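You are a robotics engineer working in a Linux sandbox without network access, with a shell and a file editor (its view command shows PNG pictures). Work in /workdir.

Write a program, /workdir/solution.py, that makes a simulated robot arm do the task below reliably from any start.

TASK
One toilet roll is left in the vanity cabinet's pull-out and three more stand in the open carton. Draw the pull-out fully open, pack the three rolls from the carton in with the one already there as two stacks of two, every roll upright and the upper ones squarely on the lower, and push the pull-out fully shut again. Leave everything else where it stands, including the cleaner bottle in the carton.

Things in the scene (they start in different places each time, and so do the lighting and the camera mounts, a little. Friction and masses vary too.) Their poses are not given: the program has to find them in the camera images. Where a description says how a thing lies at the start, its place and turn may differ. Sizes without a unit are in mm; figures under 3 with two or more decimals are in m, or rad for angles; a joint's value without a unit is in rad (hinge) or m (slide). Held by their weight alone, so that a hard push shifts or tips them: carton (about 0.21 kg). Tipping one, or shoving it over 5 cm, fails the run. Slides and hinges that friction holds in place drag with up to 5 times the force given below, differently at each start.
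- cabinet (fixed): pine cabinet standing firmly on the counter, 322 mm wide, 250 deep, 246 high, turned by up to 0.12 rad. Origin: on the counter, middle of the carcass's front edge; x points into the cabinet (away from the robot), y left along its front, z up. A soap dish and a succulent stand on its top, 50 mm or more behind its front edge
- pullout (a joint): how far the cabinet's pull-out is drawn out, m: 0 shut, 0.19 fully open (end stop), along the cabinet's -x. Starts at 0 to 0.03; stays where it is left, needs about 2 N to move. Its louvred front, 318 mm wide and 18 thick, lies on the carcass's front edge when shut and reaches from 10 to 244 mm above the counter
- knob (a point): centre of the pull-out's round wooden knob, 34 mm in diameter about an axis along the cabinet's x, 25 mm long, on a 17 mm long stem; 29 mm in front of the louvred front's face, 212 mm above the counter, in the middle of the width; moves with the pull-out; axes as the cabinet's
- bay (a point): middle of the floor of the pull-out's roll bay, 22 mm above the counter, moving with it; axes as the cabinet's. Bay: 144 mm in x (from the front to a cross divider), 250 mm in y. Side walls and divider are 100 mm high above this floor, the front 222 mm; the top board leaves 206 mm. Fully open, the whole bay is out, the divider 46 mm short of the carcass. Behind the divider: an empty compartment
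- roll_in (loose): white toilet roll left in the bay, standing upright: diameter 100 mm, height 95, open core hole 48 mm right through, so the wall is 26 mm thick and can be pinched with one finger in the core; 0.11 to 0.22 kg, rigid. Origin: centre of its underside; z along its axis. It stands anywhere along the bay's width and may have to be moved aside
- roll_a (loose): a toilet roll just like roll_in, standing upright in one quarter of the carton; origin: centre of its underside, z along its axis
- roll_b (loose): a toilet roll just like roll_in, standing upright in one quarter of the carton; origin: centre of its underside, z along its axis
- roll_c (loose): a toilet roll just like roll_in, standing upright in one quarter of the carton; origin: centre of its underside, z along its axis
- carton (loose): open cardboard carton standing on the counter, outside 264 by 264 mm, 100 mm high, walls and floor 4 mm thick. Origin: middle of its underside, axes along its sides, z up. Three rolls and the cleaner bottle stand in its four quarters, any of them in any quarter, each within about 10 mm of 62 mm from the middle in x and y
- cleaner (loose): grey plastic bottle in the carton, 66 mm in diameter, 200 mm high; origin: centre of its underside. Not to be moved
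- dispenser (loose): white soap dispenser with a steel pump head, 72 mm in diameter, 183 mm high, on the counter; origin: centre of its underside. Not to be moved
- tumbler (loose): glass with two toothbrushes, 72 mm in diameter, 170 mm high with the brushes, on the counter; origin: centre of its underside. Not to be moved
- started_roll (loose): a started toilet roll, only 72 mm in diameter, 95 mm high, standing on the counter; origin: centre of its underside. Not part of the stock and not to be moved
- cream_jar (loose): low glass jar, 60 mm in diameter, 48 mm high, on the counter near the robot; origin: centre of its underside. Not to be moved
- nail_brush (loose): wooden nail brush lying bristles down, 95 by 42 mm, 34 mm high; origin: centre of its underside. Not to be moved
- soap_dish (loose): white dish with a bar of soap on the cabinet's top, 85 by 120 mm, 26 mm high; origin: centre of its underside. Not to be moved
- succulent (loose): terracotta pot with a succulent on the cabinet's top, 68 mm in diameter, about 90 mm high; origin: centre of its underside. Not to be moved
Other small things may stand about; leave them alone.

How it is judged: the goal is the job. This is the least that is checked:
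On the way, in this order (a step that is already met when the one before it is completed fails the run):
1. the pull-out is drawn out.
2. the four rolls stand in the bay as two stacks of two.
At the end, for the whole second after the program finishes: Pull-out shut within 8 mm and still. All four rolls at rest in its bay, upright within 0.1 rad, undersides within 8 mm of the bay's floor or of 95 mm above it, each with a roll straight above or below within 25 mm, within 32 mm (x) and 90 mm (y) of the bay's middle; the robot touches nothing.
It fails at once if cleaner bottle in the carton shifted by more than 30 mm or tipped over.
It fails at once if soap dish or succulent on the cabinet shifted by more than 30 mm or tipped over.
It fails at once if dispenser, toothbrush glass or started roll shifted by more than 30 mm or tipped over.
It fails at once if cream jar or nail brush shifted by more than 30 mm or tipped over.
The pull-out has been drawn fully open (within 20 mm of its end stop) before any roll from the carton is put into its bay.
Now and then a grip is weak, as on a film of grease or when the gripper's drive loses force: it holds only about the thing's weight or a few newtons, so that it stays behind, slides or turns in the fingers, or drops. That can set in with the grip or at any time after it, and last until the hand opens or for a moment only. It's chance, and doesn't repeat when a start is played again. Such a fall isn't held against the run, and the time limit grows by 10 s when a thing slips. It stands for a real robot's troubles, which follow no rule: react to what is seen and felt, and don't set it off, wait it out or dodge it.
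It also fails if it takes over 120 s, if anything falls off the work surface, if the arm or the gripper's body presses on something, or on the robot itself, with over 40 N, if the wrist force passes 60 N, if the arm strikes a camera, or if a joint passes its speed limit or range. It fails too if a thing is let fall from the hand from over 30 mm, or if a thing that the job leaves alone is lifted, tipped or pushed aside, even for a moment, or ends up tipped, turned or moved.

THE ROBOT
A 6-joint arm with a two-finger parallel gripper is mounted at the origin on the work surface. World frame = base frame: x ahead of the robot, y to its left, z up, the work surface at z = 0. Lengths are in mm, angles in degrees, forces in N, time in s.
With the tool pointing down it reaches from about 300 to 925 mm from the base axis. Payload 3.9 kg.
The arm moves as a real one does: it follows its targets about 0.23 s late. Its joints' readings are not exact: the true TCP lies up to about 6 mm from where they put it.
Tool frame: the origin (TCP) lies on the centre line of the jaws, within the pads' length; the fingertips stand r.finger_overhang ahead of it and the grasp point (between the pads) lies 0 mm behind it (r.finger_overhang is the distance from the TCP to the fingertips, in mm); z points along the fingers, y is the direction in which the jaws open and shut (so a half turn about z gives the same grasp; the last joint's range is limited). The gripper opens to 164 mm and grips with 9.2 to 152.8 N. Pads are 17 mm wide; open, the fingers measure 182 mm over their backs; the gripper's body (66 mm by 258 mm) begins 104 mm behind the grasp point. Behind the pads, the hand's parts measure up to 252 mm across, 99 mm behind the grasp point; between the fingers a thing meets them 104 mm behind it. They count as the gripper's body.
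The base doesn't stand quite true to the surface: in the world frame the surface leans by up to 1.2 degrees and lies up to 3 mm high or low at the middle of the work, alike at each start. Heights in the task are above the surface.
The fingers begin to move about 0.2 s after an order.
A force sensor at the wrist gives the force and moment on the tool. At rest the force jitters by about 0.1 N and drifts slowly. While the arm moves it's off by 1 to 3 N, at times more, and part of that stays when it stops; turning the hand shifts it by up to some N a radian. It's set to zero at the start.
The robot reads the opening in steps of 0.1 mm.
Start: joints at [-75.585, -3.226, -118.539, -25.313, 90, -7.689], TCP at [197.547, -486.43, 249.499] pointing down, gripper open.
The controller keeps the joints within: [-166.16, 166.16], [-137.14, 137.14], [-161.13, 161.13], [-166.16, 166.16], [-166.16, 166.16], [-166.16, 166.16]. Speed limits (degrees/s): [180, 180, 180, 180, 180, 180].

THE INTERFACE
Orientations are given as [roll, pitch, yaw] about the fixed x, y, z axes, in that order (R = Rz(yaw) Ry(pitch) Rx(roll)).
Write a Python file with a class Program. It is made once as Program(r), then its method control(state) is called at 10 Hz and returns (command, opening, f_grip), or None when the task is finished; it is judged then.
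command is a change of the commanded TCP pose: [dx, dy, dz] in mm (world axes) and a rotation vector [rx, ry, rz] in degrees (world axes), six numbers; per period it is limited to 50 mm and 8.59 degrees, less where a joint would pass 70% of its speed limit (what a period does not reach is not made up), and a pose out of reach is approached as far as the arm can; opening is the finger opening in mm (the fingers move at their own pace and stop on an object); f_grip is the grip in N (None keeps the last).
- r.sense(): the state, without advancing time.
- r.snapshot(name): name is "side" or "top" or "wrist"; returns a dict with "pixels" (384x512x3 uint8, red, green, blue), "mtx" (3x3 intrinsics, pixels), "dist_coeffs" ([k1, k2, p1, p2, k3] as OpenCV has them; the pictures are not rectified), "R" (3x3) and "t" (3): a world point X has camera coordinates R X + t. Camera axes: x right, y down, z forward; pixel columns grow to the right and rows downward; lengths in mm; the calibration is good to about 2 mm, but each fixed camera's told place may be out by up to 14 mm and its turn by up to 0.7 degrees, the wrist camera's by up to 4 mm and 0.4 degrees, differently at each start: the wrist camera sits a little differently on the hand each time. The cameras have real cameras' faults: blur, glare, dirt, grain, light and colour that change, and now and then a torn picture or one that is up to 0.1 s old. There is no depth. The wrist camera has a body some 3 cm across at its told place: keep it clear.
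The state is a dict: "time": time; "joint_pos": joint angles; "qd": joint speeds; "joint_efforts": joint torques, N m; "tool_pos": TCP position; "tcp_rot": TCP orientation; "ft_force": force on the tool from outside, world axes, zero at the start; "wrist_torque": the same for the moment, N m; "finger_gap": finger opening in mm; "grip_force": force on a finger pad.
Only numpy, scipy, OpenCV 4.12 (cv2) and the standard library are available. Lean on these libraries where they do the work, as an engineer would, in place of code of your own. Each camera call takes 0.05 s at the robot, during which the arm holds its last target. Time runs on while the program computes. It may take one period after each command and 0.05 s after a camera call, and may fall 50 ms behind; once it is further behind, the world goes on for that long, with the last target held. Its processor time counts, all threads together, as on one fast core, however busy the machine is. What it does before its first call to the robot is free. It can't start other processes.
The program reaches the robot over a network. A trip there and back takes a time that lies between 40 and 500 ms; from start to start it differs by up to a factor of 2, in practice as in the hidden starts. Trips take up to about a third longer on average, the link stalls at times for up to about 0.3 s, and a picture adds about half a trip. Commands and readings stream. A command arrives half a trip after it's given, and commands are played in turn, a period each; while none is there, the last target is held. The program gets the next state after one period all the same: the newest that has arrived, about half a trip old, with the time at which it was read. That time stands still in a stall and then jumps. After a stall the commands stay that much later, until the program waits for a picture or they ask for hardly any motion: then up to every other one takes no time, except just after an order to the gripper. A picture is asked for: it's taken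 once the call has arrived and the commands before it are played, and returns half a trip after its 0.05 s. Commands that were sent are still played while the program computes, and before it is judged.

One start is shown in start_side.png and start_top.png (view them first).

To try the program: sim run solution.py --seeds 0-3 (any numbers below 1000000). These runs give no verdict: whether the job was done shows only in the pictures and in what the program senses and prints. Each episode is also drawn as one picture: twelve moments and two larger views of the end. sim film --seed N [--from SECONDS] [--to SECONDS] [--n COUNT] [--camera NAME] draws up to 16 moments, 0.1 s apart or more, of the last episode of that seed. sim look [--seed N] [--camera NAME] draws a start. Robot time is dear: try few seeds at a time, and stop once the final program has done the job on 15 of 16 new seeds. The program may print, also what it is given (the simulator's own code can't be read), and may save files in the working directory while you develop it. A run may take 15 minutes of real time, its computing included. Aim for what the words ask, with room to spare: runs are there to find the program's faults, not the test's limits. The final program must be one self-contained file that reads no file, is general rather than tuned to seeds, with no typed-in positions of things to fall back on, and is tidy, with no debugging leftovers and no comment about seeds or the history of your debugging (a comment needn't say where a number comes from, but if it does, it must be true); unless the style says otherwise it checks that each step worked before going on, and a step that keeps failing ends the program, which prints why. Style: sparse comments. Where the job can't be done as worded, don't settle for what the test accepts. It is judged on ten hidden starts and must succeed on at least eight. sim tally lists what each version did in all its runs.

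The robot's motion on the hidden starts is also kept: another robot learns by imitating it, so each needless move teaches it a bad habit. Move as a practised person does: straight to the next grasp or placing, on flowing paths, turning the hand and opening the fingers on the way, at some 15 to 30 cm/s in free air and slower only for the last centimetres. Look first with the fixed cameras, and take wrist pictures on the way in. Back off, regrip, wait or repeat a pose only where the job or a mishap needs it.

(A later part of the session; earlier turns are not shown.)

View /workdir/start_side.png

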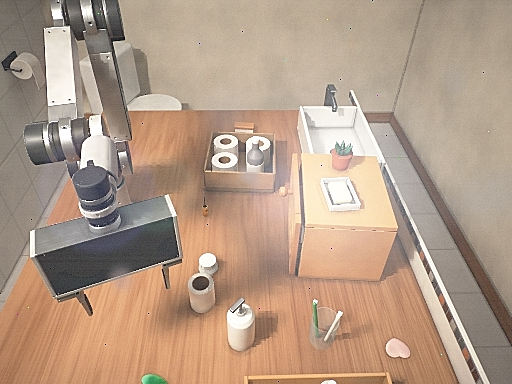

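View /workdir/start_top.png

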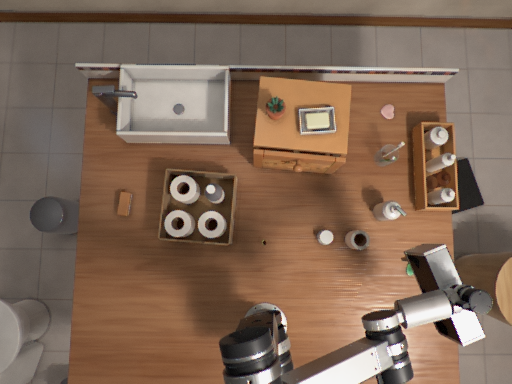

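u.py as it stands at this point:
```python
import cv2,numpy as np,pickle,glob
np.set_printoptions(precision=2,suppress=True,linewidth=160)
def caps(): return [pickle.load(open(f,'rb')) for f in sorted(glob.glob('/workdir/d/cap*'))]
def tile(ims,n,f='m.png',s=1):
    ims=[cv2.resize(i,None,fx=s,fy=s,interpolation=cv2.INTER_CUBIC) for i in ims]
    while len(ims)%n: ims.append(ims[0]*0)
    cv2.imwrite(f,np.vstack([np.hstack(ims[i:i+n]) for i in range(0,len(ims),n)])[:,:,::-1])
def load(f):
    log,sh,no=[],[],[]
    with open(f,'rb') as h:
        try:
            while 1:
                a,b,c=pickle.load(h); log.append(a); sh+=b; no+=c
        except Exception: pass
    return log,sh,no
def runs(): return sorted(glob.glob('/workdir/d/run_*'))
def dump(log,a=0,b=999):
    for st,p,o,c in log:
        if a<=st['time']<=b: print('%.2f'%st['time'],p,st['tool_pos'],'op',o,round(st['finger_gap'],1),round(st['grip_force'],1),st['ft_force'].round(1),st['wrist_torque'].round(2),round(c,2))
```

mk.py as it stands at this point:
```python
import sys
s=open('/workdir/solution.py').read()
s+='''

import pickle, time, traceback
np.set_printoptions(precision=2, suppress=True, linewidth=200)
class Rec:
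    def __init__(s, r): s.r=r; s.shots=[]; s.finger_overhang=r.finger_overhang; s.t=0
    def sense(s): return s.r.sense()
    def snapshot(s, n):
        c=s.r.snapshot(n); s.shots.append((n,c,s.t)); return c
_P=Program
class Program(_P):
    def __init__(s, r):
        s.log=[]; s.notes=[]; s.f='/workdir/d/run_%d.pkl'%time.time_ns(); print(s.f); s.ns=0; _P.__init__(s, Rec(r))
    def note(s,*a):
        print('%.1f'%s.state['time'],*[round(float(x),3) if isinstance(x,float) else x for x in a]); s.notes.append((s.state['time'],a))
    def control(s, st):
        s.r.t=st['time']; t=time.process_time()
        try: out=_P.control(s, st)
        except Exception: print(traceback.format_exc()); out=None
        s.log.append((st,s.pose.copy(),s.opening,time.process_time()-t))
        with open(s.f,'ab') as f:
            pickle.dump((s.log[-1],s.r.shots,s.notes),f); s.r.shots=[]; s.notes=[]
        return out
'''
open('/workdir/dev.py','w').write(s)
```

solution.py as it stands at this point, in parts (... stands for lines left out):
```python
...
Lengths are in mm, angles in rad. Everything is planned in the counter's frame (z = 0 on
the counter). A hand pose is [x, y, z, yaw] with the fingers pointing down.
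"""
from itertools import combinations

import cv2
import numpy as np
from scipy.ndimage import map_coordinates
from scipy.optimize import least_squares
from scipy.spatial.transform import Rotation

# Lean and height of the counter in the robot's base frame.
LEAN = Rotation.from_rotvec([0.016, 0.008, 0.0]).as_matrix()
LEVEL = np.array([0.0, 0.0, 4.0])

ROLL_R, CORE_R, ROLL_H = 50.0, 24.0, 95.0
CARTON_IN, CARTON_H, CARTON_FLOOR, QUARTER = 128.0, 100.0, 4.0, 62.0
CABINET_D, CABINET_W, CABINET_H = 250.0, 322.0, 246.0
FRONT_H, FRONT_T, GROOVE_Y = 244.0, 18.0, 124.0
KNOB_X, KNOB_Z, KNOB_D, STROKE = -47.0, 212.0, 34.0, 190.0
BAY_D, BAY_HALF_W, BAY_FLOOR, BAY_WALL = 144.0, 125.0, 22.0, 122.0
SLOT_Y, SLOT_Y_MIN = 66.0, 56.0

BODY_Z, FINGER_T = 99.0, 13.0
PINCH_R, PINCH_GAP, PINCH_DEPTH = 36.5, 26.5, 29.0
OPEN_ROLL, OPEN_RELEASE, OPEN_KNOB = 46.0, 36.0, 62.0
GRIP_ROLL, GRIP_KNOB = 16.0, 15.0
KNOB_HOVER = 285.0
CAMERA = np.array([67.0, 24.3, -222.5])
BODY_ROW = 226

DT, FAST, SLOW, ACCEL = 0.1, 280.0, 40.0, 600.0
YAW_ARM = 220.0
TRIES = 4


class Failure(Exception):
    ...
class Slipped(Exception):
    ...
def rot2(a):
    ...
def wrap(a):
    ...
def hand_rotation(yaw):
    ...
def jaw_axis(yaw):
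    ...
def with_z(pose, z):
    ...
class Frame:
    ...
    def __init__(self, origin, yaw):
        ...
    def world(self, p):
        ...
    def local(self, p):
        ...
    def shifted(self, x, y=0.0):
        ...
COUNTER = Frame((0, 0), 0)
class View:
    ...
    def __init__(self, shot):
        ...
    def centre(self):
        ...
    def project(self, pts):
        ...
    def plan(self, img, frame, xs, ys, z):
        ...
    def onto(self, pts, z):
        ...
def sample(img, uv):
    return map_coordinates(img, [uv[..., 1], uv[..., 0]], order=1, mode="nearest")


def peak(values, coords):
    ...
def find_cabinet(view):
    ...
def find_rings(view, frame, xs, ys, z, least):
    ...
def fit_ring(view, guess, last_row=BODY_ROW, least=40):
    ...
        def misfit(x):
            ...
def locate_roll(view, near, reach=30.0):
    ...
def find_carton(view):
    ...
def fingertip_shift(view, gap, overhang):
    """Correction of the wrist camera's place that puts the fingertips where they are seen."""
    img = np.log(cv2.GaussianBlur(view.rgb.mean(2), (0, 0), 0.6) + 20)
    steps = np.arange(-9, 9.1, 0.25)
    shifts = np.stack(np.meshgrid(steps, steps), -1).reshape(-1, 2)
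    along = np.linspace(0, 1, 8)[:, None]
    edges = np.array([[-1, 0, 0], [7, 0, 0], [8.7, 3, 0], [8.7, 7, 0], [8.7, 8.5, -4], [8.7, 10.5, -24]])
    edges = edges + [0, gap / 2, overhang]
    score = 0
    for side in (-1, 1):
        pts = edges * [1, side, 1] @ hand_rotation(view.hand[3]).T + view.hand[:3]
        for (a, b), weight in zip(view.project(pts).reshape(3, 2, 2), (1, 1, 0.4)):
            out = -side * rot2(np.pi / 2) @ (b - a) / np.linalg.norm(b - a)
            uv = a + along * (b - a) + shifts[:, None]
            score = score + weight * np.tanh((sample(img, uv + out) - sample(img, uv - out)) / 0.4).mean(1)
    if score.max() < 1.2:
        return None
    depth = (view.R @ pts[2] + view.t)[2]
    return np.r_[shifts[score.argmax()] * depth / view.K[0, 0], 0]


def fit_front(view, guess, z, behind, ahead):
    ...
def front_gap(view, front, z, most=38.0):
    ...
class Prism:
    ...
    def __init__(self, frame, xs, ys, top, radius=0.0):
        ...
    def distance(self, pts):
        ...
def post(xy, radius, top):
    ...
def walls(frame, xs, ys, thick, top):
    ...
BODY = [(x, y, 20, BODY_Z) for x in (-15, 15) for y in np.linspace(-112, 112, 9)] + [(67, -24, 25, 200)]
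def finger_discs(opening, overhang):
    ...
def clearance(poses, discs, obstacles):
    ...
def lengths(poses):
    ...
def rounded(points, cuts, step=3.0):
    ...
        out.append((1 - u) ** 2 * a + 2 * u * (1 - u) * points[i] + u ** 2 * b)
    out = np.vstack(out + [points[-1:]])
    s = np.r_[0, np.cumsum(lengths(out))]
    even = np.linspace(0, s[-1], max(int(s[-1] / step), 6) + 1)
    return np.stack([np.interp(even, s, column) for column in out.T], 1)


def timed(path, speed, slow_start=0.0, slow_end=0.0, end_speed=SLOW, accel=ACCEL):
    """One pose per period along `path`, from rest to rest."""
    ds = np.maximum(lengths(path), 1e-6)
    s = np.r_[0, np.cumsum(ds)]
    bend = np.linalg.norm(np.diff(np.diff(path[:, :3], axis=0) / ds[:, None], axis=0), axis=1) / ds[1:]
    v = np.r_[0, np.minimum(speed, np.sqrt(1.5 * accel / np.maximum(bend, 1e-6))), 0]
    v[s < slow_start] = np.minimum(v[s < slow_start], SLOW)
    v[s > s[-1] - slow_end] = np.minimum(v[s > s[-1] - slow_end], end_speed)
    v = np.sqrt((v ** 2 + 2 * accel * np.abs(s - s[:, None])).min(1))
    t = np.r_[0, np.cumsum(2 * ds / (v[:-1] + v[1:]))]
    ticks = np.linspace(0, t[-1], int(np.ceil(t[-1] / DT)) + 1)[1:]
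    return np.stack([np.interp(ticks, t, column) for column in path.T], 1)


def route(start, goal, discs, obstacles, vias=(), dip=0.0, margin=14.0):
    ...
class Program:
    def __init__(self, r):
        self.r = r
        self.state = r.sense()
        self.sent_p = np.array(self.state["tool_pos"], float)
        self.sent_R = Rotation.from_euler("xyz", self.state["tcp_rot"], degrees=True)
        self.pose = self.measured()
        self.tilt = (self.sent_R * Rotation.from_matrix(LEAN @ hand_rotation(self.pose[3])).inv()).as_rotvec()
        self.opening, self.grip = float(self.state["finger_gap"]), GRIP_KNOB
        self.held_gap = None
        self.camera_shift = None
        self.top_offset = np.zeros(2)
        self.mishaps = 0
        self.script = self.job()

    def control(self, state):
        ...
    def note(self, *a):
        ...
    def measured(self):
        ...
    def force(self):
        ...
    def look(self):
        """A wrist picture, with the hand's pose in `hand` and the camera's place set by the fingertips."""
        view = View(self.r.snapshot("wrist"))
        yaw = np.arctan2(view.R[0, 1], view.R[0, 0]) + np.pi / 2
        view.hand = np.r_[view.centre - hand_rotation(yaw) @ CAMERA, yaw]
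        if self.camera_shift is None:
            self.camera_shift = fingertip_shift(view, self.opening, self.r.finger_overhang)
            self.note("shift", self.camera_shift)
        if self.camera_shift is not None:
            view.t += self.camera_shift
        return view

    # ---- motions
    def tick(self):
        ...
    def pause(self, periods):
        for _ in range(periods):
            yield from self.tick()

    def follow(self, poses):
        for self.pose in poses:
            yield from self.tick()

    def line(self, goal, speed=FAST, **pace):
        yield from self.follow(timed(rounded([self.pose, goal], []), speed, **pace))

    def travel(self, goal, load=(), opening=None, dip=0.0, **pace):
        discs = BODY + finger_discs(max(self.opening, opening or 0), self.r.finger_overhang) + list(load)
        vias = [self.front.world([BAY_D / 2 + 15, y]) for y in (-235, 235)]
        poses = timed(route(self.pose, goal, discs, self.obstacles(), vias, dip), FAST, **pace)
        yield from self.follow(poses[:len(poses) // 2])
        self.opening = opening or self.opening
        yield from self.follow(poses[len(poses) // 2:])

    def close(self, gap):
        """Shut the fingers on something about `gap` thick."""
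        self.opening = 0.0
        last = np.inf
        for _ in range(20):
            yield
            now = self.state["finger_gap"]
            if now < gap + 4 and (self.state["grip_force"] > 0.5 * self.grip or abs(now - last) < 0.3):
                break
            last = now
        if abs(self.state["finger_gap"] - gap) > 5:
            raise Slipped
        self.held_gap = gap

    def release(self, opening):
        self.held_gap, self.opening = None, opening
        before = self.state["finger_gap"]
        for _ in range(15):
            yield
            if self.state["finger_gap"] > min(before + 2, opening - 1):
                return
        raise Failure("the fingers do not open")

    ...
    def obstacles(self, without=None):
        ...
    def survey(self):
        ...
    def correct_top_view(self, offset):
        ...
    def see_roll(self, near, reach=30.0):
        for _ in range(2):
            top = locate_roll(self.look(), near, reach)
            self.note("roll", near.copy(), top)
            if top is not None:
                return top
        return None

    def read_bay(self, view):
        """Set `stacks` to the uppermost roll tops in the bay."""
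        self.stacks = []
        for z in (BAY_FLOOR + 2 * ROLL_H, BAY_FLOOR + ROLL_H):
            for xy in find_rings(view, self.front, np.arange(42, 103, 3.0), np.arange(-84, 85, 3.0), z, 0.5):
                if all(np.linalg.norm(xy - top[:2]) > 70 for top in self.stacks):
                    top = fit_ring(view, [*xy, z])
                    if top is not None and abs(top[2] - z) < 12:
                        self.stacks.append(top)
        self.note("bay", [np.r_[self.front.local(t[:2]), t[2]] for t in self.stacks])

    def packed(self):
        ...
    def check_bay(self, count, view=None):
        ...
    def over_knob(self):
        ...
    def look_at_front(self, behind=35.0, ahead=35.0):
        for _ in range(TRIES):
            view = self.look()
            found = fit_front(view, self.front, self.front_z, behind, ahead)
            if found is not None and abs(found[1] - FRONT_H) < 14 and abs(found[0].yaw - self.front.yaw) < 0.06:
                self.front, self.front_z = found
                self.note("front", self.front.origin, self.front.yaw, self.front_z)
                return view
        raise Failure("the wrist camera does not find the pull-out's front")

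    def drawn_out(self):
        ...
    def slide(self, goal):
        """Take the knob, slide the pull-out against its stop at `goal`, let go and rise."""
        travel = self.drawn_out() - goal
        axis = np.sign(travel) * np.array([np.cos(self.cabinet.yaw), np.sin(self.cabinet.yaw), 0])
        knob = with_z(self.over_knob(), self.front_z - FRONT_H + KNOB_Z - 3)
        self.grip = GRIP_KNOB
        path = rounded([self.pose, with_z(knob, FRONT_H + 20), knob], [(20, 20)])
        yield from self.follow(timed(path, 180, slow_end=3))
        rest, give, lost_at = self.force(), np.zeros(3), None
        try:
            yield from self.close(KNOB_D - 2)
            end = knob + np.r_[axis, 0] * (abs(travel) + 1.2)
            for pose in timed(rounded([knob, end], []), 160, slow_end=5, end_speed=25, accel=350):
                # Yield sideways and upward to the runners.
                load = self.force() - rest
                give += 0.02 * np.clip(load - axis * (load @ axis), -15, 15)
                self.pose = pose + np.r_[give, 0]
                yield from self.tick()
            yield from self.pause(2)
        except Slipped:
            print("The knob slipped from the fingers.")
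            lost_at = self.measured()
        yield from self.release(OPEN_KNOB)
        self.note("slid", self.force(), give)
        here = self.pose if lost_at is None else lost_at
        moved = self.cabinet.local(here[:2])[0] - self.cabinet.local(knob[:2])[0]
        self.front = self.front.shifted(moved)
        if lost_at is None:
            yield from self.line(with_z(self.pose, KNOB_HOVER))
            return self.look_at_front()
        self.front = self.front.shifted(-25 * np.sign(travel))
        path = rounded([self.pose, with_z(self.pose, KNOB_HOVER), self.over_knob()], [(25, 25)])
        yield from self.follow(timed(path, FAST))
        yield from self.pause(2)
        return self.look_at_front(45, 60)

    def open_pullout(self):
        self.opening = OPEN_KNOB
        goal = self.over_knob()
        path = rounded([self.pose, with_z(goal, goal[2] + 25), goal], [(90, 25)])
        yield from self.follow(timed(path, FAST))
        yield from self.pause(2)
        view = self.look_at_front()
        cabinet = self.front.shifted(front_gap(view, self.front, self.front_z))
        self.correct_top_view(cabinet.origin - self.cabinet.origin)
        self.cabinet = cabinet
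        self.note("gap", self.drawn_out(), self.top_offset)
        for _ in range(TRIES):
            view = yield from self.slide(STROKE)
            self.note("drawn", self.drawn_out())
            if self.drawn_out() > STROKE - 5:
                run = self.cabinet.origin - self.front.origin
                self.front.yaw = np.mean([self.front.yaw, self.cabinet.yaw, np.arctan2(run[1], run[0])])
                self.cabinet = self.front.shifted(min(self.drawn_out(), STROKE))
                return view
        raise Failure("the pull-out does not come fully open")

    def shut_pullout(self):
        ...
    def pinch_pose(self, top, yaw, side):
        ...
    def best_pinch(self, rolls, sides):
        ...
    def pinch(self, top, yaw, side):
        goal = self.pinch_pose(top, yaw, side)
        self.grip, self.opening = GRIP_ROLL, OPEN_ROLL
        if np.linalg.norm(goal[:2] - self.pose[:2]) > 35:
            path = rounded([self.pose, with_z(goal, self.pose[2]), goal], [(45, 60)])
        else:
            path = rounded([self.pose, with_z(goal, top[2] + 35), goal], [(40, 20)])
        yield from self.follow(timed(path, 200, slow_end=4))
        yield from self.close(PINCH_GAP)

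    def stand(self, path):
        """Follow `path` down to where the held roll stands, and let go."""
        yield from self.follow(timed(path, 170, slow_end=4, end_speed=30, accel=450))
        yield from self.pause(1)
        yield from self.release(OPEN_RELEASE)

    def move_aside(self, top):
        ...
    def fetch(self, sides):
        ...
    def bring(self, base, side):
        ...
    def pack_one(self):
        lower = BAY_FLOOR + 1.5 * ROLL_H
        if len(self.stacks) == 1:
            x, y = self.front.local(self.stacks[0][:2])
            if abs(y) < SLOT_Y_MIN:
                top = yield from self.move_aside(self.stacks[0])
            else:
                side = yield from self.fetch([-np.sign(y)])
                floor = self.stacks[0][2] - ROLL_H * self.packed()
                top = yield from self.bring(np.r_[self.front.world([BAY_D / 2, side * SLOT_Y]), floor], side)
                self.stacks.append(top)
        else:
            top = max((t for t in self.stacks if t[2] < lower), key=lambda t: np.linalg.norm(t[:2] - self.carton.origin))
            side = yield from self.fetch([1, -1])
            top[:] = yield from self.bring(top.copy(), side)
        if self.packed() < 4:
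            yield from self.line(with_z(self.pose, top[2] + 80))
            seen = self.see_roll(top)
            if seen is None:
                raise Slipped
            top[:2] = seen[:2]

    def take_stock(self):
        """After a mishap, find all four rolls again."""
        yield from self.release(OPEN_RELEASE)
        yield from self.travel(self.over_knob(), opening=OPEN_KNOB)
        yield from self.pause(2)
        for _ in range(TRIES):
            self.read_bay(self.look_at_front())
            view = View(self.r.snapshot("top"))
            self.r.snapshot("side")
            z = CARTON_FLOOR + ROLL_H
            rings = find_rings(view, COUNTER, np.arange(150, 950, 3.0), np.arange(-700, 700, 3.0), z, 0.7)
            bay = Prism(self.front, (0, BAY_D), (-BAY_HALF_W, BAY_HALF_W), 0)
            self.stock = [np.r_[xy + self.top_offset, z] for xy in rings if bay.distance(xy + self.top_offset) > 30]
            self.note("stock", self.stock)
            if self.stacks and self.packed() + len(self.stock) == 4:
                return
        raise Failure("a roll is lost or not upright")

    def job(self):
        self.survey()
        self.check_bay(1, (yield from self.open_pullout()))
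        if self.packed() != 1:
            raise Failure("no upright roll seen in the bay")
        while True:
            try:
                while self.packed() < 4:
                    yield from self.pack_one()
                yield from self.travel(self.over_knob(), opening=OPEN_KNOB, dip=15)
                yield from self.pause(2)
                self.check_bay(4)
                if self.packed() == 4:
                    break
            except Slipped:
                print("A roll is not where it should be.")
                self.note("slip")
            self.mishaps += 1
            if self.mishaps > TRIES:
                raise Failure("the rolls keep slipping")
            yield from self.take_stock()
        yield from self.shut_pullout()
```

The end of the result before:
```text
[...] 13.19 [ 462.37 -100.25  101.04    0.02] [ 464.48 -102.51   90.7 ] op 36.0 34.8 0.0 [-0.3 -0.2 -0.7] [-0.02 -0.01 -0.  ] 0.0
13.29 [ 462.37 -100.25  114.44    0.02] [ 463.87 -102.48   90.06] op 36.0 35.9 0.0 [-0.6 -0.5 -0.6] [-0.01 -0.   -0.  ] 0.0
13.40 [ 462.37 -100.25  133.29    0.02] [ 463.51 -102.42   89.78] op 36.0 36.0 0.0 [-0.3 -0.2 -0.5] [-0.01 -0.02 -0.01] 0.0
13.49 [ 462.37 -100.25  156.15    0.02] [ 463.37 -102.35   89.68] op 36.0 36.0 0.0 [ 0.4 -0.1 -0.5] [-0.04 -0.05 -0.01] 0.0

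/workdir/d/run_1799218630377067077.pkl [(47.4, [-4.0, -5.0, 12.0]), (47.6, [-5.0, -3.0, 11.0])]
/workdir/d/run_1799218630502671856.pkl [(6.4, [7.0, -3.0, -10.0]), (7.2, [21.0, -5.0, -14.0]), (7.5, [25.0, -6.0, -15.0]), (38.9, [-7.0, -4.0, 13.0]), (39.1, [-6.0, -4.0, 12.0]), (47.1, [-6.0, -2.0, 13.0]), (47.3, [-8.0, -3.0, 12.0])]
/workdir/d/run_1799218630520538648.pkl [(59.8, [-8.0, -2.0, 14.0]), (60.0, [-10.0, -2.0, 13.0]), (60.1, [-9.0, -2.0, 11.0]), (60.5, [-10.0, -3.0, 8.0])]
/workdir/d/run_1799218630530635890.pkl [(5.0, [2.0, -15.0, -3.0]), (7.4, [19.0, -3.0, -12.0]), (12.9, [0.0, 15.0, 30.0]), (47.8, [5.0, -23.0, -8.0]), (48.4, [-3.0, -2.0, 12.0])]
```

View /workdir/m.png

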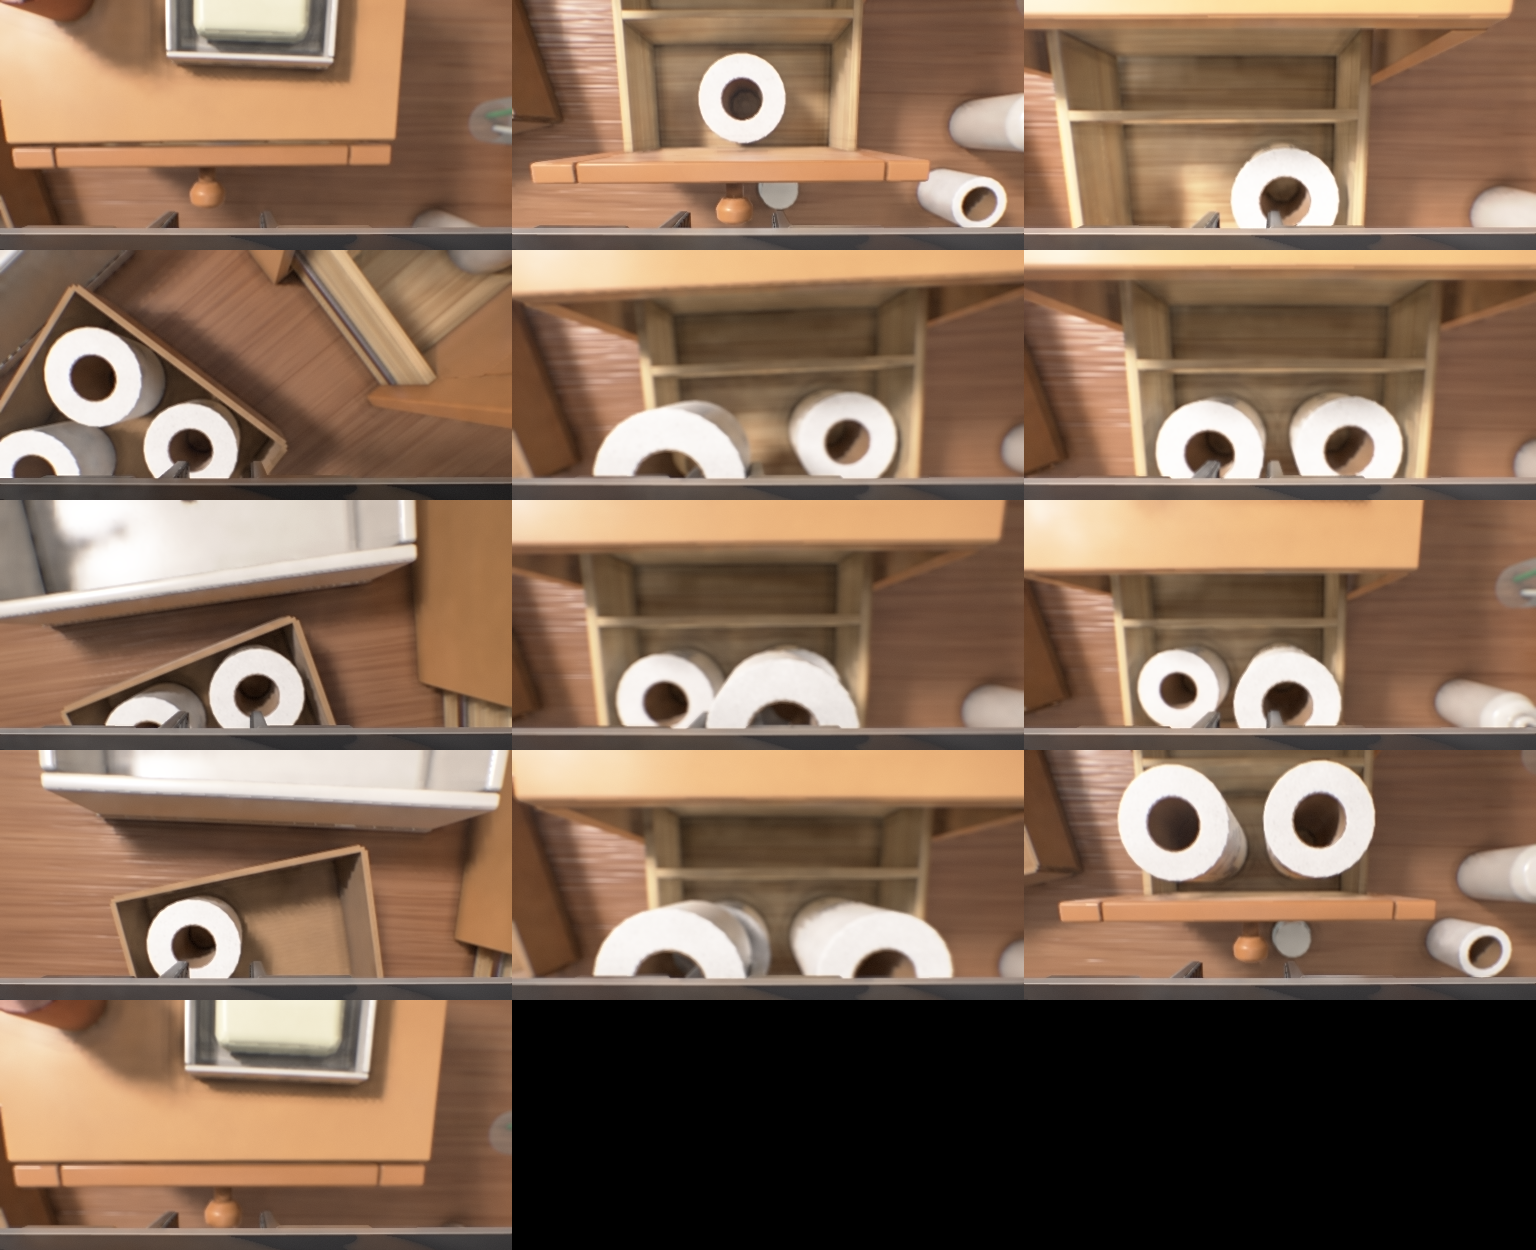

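```bash
cd /workdir; python3 - <<'E'
s=open('solution.py').read()
s=s.replace("""    img = np.log(cv2.GaussianBlur(view.rgb.mean(2), (0, 0), 0.6) + 20)
    steps""","""    img = np.log(cv2.GaussianBlur(view.rgb, (0, 0), 0.7) + 20)
    img = np.dstack([img.mean(2), 2 * (img[..., 0] - img[..., 2])])
    steps""")
s=s.replace("""            score = score + weight * np.tanh((sample(img, uv + out) - sample(img, uv - out)) / 0.4).mean(1)""",
"""            step = (sample(img, uv + out) - sample(img, uv - out)).mean(1)
            score = score + weight * np.tanh(np.linalg.norm(step, axis=1) / 0.4)""")
s=s.replace("""    return map_coordinates(img, [uv[..., 1], uv[..., 0]], order=1, mode="nearest")""","""    return cv2.remap(img, uv.astype(np.float32), None, cv2.INTER_LINEAR, borderMode=cv2.BORDER_REPLICATE)""").replace("from scipy.ndimage import map_coordinates\n","")
s=s.replace("np.arange(-9, 9.1, 0.25)","np.arange(-8, 8.1, 0.25)")
open('solution.py','w').write(s)
E
cat > t6.py <<'E'
from u import *; from solution import *; import time
for f in runs():
    log,sh,no=load(f); T=np.array([l[0]['time'] for l in log]); out=[]
    for n,c,t in sh:
        if n!='wrist': continue
        op=log[max(np.searchsorted(T,t)-1,0)][2]
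        if op<30: continue
        v=View(c); yaw = np.arctan2(v.R[0, 1], v.R[0, 0]) + np.pi / 2
        v.hand = np.r_[v.centre - hand_rotation(yaw) @ CAMERA, yaw]
        t0=time.process_time(); x=fingertip_shift(v,op,11.); out.append((int(op),None if x is None else x[:2].round(1).tolist()))
    print(out,round(time.process_time()-t0,3))
    print('  dips',[(round(st['time'],1),round(st['grip_force'],1),round(st['finger_gap'],1)) for st,p,o,c in log if o==0 and 0<st['grip_force']<12])
E
python3 t6.py
```

```text
[(62, [-1.9, -0.2]), (62, [-1.7, -0.4]), (46, [-3.1, 0.4]), (46, [-1.7, -0.4]), (46, [-0.8, 0.0]), (62, [-1.7, -0.6]), (62, [-1.7, -0.6])] 0.015
  dips []
[(62, [2.1, 3.1]), (62, [2.1, 2.3]), (36, [1.3, 2.9]), (46, [1.3, 1.3]), (36, [3.2, 1.5]), (46, [1.5, 6.1]), (36, None), (46, [2.3, 2.5]), (62, [2.1, 2.5]), (62, [2.1, 2.7])] 0.026
  dips []
[(62, [1.5, -1.9]), (62, [1.5, -1.7]), (36, [2.1, -3.1]), (46, [2.3, -2.5]), (36, [2.1, -3.1]), (46, [1.5, -2.5]), (36, [-1.0, -2.9]), (46, [2.3, -2.5]), (62, [1.3, -1.5]), (62, [1.3, -1.7])] 0.026
  dips [(38.7, 5.8, 26.3)]
[(62, [2.3, 2.3]), (62, [2.1, 2.1]), (36, [2.7, 1.3]), (46, [1.7, 2.1]), (62, [2.1, 2.1]), (46, [1.7, 2.1]), (36, [2.9, 1.3]), (46, [2.3, 1.5]), (36, [2.1, 1.3]), (46, [2.3, 1.3]), (62, [1.9, 2.3]), (62, [2.1, 2.1])] 0.027
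  dips [(18.5, 9.7, 25.2), (18.6, 4.1, 25.4), (18.7, 4.1, 25.6), (18.8, 4.1, 25.6), (18.9, 4.1, 25.4), (19.0, 4.1, 25.4)]
[(62, [0.6, 0.0]), (62, [0.6, 0.0]), (36, [0.6, 0.2]), (46, [1.0, -0.8]), (36, [1.3, -1.5]), (46, [0.8, 0.2]), (36, [0.6, -0.2]), (46, [0.8, -0.6]), (62, [0.4, 0.0]), (62, [0.4, -0.2])] 0.015
  dips [(12.0, 8.9, 25.2), (12.1, 8.7, 25.3)]
```

```bash
cd /workdir; python3 - <<'E'
s=open('solution.py').read()
def rep(a,b,n=1):
    global s
    assert s.count(a)>=1,a
    s=s.replace(a,b)
def between(a,b,new):
    global s
    i=s.index(a); j=s.index(b,i) if b else len(s); s=s[:i]+new+s[j:]
rep("GRIP_ROLL, GRIP_KNOB = 16.0, 15.0","GRIP_ROLL, GRIP_KNOB, GRIP_LIGHT = 18.0, 15.0, 9.5")
rep("    return np.r_[shifts[score.argmax()] * depth / view.K[0, 0], 0]","    return np.r_[shifts[score.argmax()] * depth / view.K[0, 0] - TIP_BIAS, 0]")
rep("BODY_ROW = 226","TIP_BIAS = np.array([0.8, 0.0])\nBODY_ROW = 226")
between("def timed(","    ds = ",'''def timed(path, speed=FAST, ending=(), slow_start=0.0, accel=ACCEL):
    """One pose per period along `path`, from rest to rest; `ending` lists (last distance, speed)."""
''')
between("    v[s > s[-1] - slow_end]","    v = np.sqrt((v",'''    for distance, limit in ending:
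        v[s > s[-1] - distance] = np.minimum(v[s > s[-1] - distance], limit)
''')
rep("timed(path, 180, slow_end=3)","timed(path, 180, [(3, SLOW)])")
rep("160, slow_end=5, end_speed=25, accel=350","160, [(5, 25)], accel=350")
rep("timed(path, 200, slow_end=4)","timed(path, 200, [(4, SLOW)])")
rep("timed(path, FAST)","timed(path)")
between("        if self.camera_shift is None:","        return view\n\n    # ---- motions",'''        shift = fingertip_shift(view, self.opening, self.r.finger_overhang)
        if shift is not None:
            self.camera_shifts.append(shift)
        if self.camera_shifts:
            view.t += np.median(self.camera_shifts, axis=0)
''')
rep("self.camera_shift = None","self.camera_shifts = []")
between("    def line(self","    def close(",'''    def rise(self, z):
        yield from self.follow(timed(rounded([self.pose, with_z(self.pose, z)], [])))

    def path_to(self, goal, opening, load=(), dip=0.0):
        discs = BODY + finger_discs(opening, self.r.finger_overhang) + list(load)
        vias = [self.front.world([BAY_D / 2 + 15, y]) for y in (-235, 235)]
        return route(self.pose, goal, discs, self.obstacles(), vias, dip)

    def travel(self, goal, opening, dip=0.0):
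        poses = timed(self.path_to(goal, max(self.opening, opening), dip=dip))
        yield from self.follow(poses[:len(poses) // 2])
        self.opening = opening
        yield from self.follow(poses[len(poses) // 2:])

''')
rep("yield from self.line(with_z(self.pose, KNOB_HOVER))","yield from self.rise(KNOB_HOVER)")
rep("self.front_z - FRONT_H + KNOB_Z - 3","KNOB_Z - 3")
rep("abs(travel) + 1.2","abs(travel) + 1.0")
rep('''            if top is not None:
                return top
        return None

    def read_bay''','''            if top is not None:
                return top[:2]
        return None

    def read_bay''')
rep("self.stacks.append(top)\n        self.note(\"bay\"","self.note('z',top[2]-z)\n                        self.stacks.append(np.r_[top[:2], z])\n        self.note(\"bay\"")
between("    def stand(self","    def take_stock",'''    def stand(self, poses):
        """Follow `poses` down to where the held roll stands, and let go.

        The last part is done with a light grip, so that a roll hanging low is pushed back, not crushed.
        """
        for self.pose in poses:
            if np.linalg.norm(self.pose[:3] - poses[-1, :3]) < 70:
                self.grip = GRIP_LIGHT
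            yield from self.tick()
        yield from self.pause(1)
        self.press = 0.0
        yield from self.release(OPEN_RELEASE)
        self.note("press", self.press)

    def move_aside(self, top):
        """Shift the one roll in the bay to the nearer side."""
        yaw, side = self.front.yaw, np.sign(self.front.local(top[:2])[1]) or 1.0
        yield from self.pinch(top, yaw, side)
        top[:2] = self.front.world([BAY_D / 2, side * SLOT_Y])
        end = self.pinch_pose(top, yaw, side)
        z = end[2] + 10
        path = rounded([self.pose, with_z(self.pose, z), with_z(end, z), end], [(8, 12), (12, 8)], 1.0)
        yield from self.stand(timed(path, 150, [(4, 30)], accel=450))

    def fetch(self, sides):
        """Pinch one of the loose rolls; returns it and the side of the hand it is on."""
        top, yaw, side = self.best_pinch(self.stock, sides)
        hover = with_z(self.pinch_pose(top, yaw, side), top[2] + 100)
        nearby = np.linalg.norm((hover - self.pose)[[0, 1, 3]] * [1, 1, YAW_ARM]) < 60
        yield from self.travel(hover, OPEN_ROLL, dip=0 if nearby else 25)
        yield from self.pause(1)
        seen = self.see_roll(top)
        if seen is None:
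            raise Slipped
        if len(self.stock) == 3 and self.mishaps == 0:
            self.correct_top_view(seen - top[:2])
        top[:2] = seen
        yield from self.pinch(top, yaw, side)
        return top, side

    def carry(self, roll, side, top):
        """Take the pinched `roll` to stand with its top at `top`; False if it stayed where it was."""
        self.stock = [other for other in self.stock if other is not roll]
        start, goal = self.pose, self.pinch_pose(top + [0, 0, 0.5], self.front.yaw, side)
        load = [(0, side * PINCH_R, ROLL_R, PINCH_DEPTH - ROLL_H - SAG)]
        poses = timed(self.path_to(goal, OPEN_RELEASE, load), ending=[(70, 170), (4, 30)], slow_start=3)
        lift = np.argmax(np.linalg.norm(poses[:, :2] - start[:2], axis=1) > 12)
        try:
            weak = 0
            for i, self.pose in enumerate(poses[:lift]):
                yield from self.tick()
                weak = weak + 1 if self.state["grip_force"] < 0.4 * self.grip else 0
                if weak > 1:
                    print("The grip is weak: putting the roll back.")
                    self.grip = GRIP_LIGHT
                    yield from self.follow(timed(rounded([self.pose, with_z(start, (self.pose[2] + start[2]) / 2), start], [(99, 20)]), 170, [(6, 30)]))
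                    yield from self.pause(1)
                    raise Slipped
            yield from self.stand(poses[lift:])
            return True
        except Slipped:
            if np.linalg.norm(self.measured()[:2] - start[:2]) > 15:
                raise
        print("The roll stayed behind.")
        self.count_mishap()
        yield from self.release(OPEN_ROLL)
        self.stock.append(roll)
        return False

    def pack_one(self):
        lows = [top for top in self.stacks if top[2] < BAY_FLOOR + 1.5 * ROLL_H]
        y = self.front.local(self.stacks[0][:2])[1]
        if len(self.stacks) == 1 and abs(y) < SLOT_Y_MIN and lows:
            top = lows[0]
            yield from self.move_aside(top)
        else:
            if len(self.stacks) == 1:
                below, sides = None, [-np.sign(y)]
                top = np.r_[self.front.world([BAY_D / 2, sides[0] * SLOT_Y]), BAY_FLOOR + ROLL_H]
            else:
                below, sides = max(lows, key=lambda low: np.linalg.norm(low[:2] - self.carton.origin)), [1, -1]
                top = below + [0, 0, ROLL_H]
            roll, side = yield from self.fetch(sides)
            if not (yield from self.carry(roll, side, top)):
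                return
            self.stacks = [other for other in self.stacks if other is not below] + [top]
        if self.packed() < 4:
            yield from self.rise(top[2] + 80)
            seen = self.see_roll(top)
            if seen is None or np.linalg.norm(seen - top[:2]) > 6 or self.press > 18:
                raise Slipped
            top[:2] = seen

    def count_mishap(self):
        self.mishaps += 1
        if self.mishaps > 6:
            raise Failure("the rolls keep slipping")

''')
rep("self.travel(self.over_knob(), opening=OPEN_KNOB","self.travel(self.over_knob(), OPEN_KNOB")
rep('''            self.mishaps += 1
            if self.mishaps > TRIES:
                raise Failure("the rolls keep slipping")
''',"            self.count_mishap()\n")
rep('''            yield
            if self.state["finger_gap"] > min''','''            yield
            self.press = max(self.press, self.force()[2])
            if self.state["finger_gap"] > min''')
rep("        self.mishaps = 0\n","        self.mishaps = 0\n        self.press = 0.0\n")
rep("OPEN_ROLL, OPEN_RELEASE,","SAG = 22.0\nOPEN_ROLL, OPEN_RELEASE,")
open('solution.py','w').write(s)
E
cat > summ.py <<'E'
from u import *; import sys
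for f in runs()[-int(sys.argv[1]):]:
  log,_,_=load(f); F=[(round(st['time'],1),st['ft_force'].round().astype(int).tolist()) for st,p,o,c in log if np.linalg.norm(st['ft_force'])>16]
  print(f[-14:],'F',F[::2])
  print('  dips',[(round(st['time'],1),round(st['grip_force'],1),round(st['finger_gap'],1)) for st,p,o,c in log if o==0 and 0<st['grip_force']<7.5],'cpu',np.sort([l[3] for l in log])[-4:])
E
python3 mk.py; sim run dev.py --seeds 5-12 > o.txt; grep -v -E " (front|z|slid) |drawn, pic" o.txt; python3 summ.py 8
```

```text
seed 5: ran (61.67 s, 0.05 s of it while the program computed)
  peaks (forces smoothed over 0.04 s; joint_speed as a share of its limit): {'wrist_N': 15.54, 'joint_speed': 0.3}
  printed:
    /workdir/d/run_1799218878782567683.pkl
    3.1 gap 1.009 [7.12 2.36]
    8.7 drawn 190.119
    8.7 bay [array([ 58.83, -13.28, 117.  ])]
    13.4 press 0.267
    14.3 roll [ 517.11 -201.45  117.  ] [ 516.02 -201.61  116.46]
    14.3 pinch [-0.06  1.   24.04 27.16]
    17.2 roll [526.12 391.36  99.  ] [515.63 396.42  98.92]
    The roll stayed behind.
    21.1 pinch [-0.04  1.   23.27 28.2 ]
    21.7 roll [515.63 396.42  99.  ] [514.21 395.53  98.  ]
    The roll stayed behind.
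    25.6 pinch [-0.04  1.   23.73 26.93]
    26.1 roll [514.21 395.53  99.  ] [512.52 394.81  98.12]
    32.7 press 0.153
    33.6 roll [523.29 -69.59 117.  ] [522.81 -69.84 117.01]
    33.6 pinch [-0.08 -1.   26.48 69.  ]
    36.4 roll [575.63 276.42  99.  ] [578.54 276.63  98.51]
    42.8 press 0.353
    43.6 roll [ 516.02 -201.61  212.  ] [ 515.49 -201.58  212.29]
    43.6 pinch [-0.57 -1.   47.17 22.73]
    46.7 roll [455.63 234.42  99.  ] [458.35 233.67  97.62]
    52.4 press 0.086
    54.1 bay [array([ 72.15,  65.72, 212.  ]), array([ 71.07, -66.67, 212.  ])]
    54.1 drawn 189.93
    59.7 drawn 0.274 0.149
seed 6: ran (50.26 s)
  peaks (forces smoothed over 0.04 s; joint_speed as a share of its limit): {'wrist_N': 29.56, 'joint_speed': 0.28}
  printed:
    /workdir/d/run_1799218878795216932.pkl
    3.2 gap 29.381 [6.61 8.3 ]
    8.3 drawn 189.991
    8.3 bay [array([ 88.73,  25.13, 117.  ])]
    12.7 press 3.228
    13.6 roll [565.55 -10.   117.  ] [566.04 -10.79 120.63]
    13.6 pinch [ 0.15 -1.   13.4  30.41]
    15.8 roll [516.61 223.3   99.  ] [515.47 225.93 102.58]
    21.8 press 0.935
    22.7 roll [ 563.35 -141.99  117.  ] [ 563.92 -142.58  120.45]
    22.7 pinch [-0.04  1.   49.18 60.56]
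    25.2 roll [545.47 351.93  99.  ] [544.46 351.2  103.14]
    31.1 press 0.337
    32.0 roll [ 563.92 -142.58  212.  ] [ 563.84 -142.52  215.76]
    32.0 pinch [ 0.88  1.   49.3  24.74]
    35.4 roll [422.47 360.93  99.  ] [422.01 360.06 101.46]
    41.8 press 0.267
    43.4 bay [array([ 74.04,  65.39, 212.  ]), array([ 75.01, -66.33, 212.  ])]
    43.4 drawn 190.455
    48.6 drawn 0.202 0.209
seed 7: ran (49.73 s)
  peaks (forces smoothed over 0.04 s; joint_speed as a share of its limit): {'wrist_N': 13.81, 'joint_speed': 0.32}
  printed:
    /workdir/d/run_1799218878710974416.pkl
    3.2 gap 9.32 [-0.2   3.24]
    8.7 drawn 190.496
    8.7 bay [array([ 70.16, -71.63, 117.  ])]
    8.7 pinch [-0.52  1.   15.08 69.  ]
    11.4 roll [350.8  419.24  99.  ] [350.15 423.67 101.89]
    19.0 press 0.0
    19.9 roll [493.81   7.   117.  ] [493.06   6.44 118.26]
    19.9 pinch [-0.08 -1.   49.98 54.7 ]
    22.6 roll [353.15 300.67  99.  ] [353.83 301.16 100.83]
    29.5 press 0.236
    30.4 roll [ 484.17 -130.3   212.  ] [ 483.47 -131.13  214.16]
    30.4 pinch [-0.83  1.   47.75 23.49]
    33.7 roll [473.15 432.67  99.  ] [474.1  434.2   99.54]
    40.5 press 0.0
    42.1 bay [array([ 70.47, -71.63, 212.  ]), array([ 70.9,  65.7, 212. ])]
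    42.1 drawn 189.556
    47.8 drawn -0.399 0.177
seed 8: ran (51.73 s)
  peaks (forces smoothed over 0.04 s; joint_speed as a share of its limit): {'wrist_N': 21.79, 'joint_speed': 0.35}
  printed:
    /workdir/d/run_1799218878861611600.pkl
    2.9 gap 26.006 [ 0.62 11.59]
    8.1 drawn 189.094
    8.1 bay [array([ 83.6 ,  -9.19, 117.  ])]
    12.6 press 0.112
    13.5 roll [ 472.13 -249.56  117.  ] [ 471.6  -250.89  119.64]
    13.5 pinch [ 0.05  1.   14.41 69.  ]
    16.3 roll [354.62 277.59  99.  ] [349.29 277.25 100.69]
    22.7 press 0.017
    23.6 roll [ 461.96 -117.96  117.  ] [ 461.91 -118.53  123.61]
    23.6 pinch [ 0.05 -1.   53.68 32.84]
    26.0 roll [421.29 178.25  99.  ] [424.15 176.72  99.89]
    32.0 press 0.0
    32.9 roll [ 471.6  -250.89  212.  ] [ 471.19 -251.98  212.9 ]
    32.9 pinch [-0.29  1.   51.61 27.33]
    36.2 roll [448.29 358.25  99.  ] [449.93 357.9  100.92]
    43.0 press 0.0
    44.6 bay [array([ 71.94, -68.87, 212.  ]), array([ 72.96,  64.31, 212.  ])]
    44.6 drawn 189.189
    49.9 drawn 0.09 0.194
seed 9: ran (55.5 s)
  peaks (forces smoothed over 0.04 s; joint_speed as a share of its limit): {'wrist_N': 24.87, 'joint_speed': 0.32}
  printed:
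    /workdir/d/run_1799218939766473372.pkl
    3.2 gap 21.808 [-10.02  -3.54]
    8.2 drawn 190.499
    8.2 bay [array([ 83.86,  52.45, 117.  ])]
    12.5 press 0.0
    13.4 roll [539.47 -80.28 117.  ] [537.58 -80.61 118.4 ]
    13.4 pinch [-0.25 -1.   12.27 31.23]
    16.0 roll [403.98 241.46  99.  ] [399.4  243.29 101.41]
    22.5 press 16.871
    23.4 roll [ 549.45 -211.9   117.  ] [ 552.03 -212.03  119.02]
    23.4 pinch [ 0.08  1.   45.19 69.  ]
    26.5 roll [363.4  357.29  99.  ] [362.62 357.25 100.91]
    33.6 press 21.587
    34.5 roll [ 552.03 -212.03  212.  ] [ 554.38 -213.34  213.98]
    A roll is not where it should be.
    34.5 slip
    36.2 bay [array([ 74.43, -68.14, 212.  ]), array([ 72.84,  66.41, 117.  ])]
    36.2 stock [array([471.4 , 384.29,  99.  ])]
    36.2 pinch [-0.63  1.   51.02 26.51]
    40.2 roll [471.4  384.29  99.  ] [469.21 385.45 100.68]
    46.9 press 0.0
    48.5 bay [array([ 73.6 ,  65.95, 212.  ]), array([ 74.35, -68.35, 212.  ])]
    48.5 drawn 186.627
    53.7 drawn -0.309 -0.208
seed 10: ran (53.53 s)
  peaks (forces smoothed over 0.04 s; joint_speed as a share of its limit): {'wrist_N': 17.41, 'joint_speed': 0.31}
  printed:
    /workdir/d/run_1799218943349335133.pkl
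    2.8 gap 15.348 [ 8.48 -0.8 ]
    8.0 drawn 189.051
    8.0 bay [array([ 70.63,  27.46, 117.  ])]
    12.3 press 1.753
    13.2 roll [ 534.88 -161.    117.  ] [ 533.91 -161.13  116.61]
    13.2 pinch [ 0.33 -1.   13.22 25.99]
    15.9 roll [455.48 199.2   99.  ] [446.92 201.31  97.2 ]
    23.0 press 0.096
    23.9 roll [ 525.11 -292.63  117.  ] [ 523.46 -292.31  113.79]
    23.9 pinch [-0.1   1.   54.44 30.55]
    26.8 roll [470.92 321.31  99.  ] [468.84 324.63  98.04]
    33.8 press 0.0
    34.8 roll [ 523.46 -292.31  212.  ] [ 522.07 -291.25  211.03]
    34.8 pinch [ 0.71 -1.   27.34 22.89]
    38.4 roll [593.92 285.31  99.  ] [594.66 286.39  97.22]
    45.0 press 0.011
    46.7 bay [array([ 71.15,  65.96, 212.  ]), array([ 71.93, -65.12, 212.  ])]
    46.7 drawn 190.175
    51.8 drawn 0.592 -0.249
seed 11: ran (49.05 s, 0.07 s of it while the program computed)
  peaks (forces smoothed over 0.04 s; joint_speed as a share of its limit): {'wrist_N': 19.79, 'joint_speed': 0.32}
  printed:
    /workdir/d/run_1799218945771434424.pkl
    2.8 gap 4.411 [17.22  1.78]
    8.3 drawn 188.692
    8.3 bay [array([ 65.94, -62.46, 117.  ])]
    8.3 pinch [-0.81  1.   16.07 27.2 ]
    11.7 roll [584.22 315.78  99.  ] [585.74 321.76  98.47]
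    18.4 press 0.129
    19.3 roll [ 436.94 -124.35  117.  ] [ 435.64 -123.92  113.16]
    19.3 pinch [ 0.68 -1.   13.09 69.  ]
    22.4 roll [456.74 306.76  99.  ] [454.47 304.54  95.43]
    28.9 press 0.447
    29.9 roll [ 417.3  -251.44  212.  ] [ 415.84 -251.89  210.09]
    29.9 pinch [-0.11  1.   41.84 42.78]
    33.5 roll [447.74 423.76  99.  ] [443.57 422.25  97.47]
    40.0 press 4.321
    41.6 bay [array([ 66.62, -63.34, 212.  ]), array([ 71.18,  65.71, 212.  ])]
    41.6 drawn 189.415
    47.1 drawn 0.835 -0.262
seed 12: ran (53.81 s, 0.13 s of it while the program computed)
  peaks (forces smoothed over 0.04 s; joint_speed as a share of its limit): {'wrist_N': 18.33, 'joint_speed': 0.34}
  printed:
    /workdir/d/run_1799219007161470955.pkl
    3.0 gap 10.714 [ 5.24 -5.31]
    8.5 drawn 189.903
    8.5 bay [array([ 66.75,  25.42, 117.  ])]
    13.2 press 3.516
    14.0 roll [ 504.25 -112.99  117.  ] [ 502.73 -114.31  121.51]
    14.0 pinch [-0.5  -1.   14.44 69.  ]
    16.9 roll [596.24 230.69  99.  ] [588.1  233.66 102.19]
    23.6 press 0.325
    24.5 roll [ 495.27 -244.69  117.  ] [ 495.05 -245.71  120.13]
    24.5 pinch [-0.06  1.   60.24 42.45]
    27.6 roll [591.1  359.66  99.  ] [591.65 359.47 105.44]
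    34.2 press 0.399
    35.2 roll [ 495.05 -245.71  212.  ] [ 495.04 -246.18  216.96]
    35.2 pinch [-1.    1.   11.31 24.35]
    38.6 roll [474.1  251.66  99.  ] [474.79 248.73 104.02]
    44.7 press 0.538
    46.3 bay [array([ 72.22, -68.3 , 212.  ]), array([ 70.94,  63.92, 212.  ])]
    46.3 drawn 189.502
    51.9 drawn 0.517 0.182
8 run
8710974416.pkl F []
  dips [(5.2, 0.0, 33.7)] cpu [0.06 0.06 0.07 0.09]
8782567683.pkl F []
  dips [] cpu [0.06 0.07 0.07 0.1 ]
8795216932.pkl F [(7.2, [17, 3, -11])]
  dips [(5.0, 5.7, 33.7), (45.1, 4.3, 33.7)] cpu [0.06 0.06 0.09 0.09]
8861611600.pkl F [(46.9, [-5, 12, 18]), (47.1, [-5, 10, 17])]
  dips [(28.2, 0.3, 28.7), (38.3, 1.1, 27.5)] cpu [0.05 0.06 0.06 0.08]
9766473372.pkl F [(7.3, [14, 1, -14]), (22.3, [-5, 7, 14]), (28.9, [-7, -6, 13]), (33.3, [-5, -2, 16]), (33.5, [-3, 1, 21])]
  dips [] cpu [0.07 0.08 0.08 0.11]
3349335133.pkl F [(50.9, [-14, -2, 9])]
  dips [] cpu [0.07 0.07 0.08 0.08]
5771434424.pkl F [(44.1, [-7, 9, 12]), (44.3, [-8, 8, 17]), (44.5, [-9, 6, 13])]
  dips [] cpu [0.06 0.07 0.07 0.12]
7161470955.pkl F [(41.2, [-9, -3, 13]), (48.9, [-7, 8, 17]), (49.0, [-7, 7, 14])]
  dips [] cpu [0.06 0.07 0.1  0.13]
```

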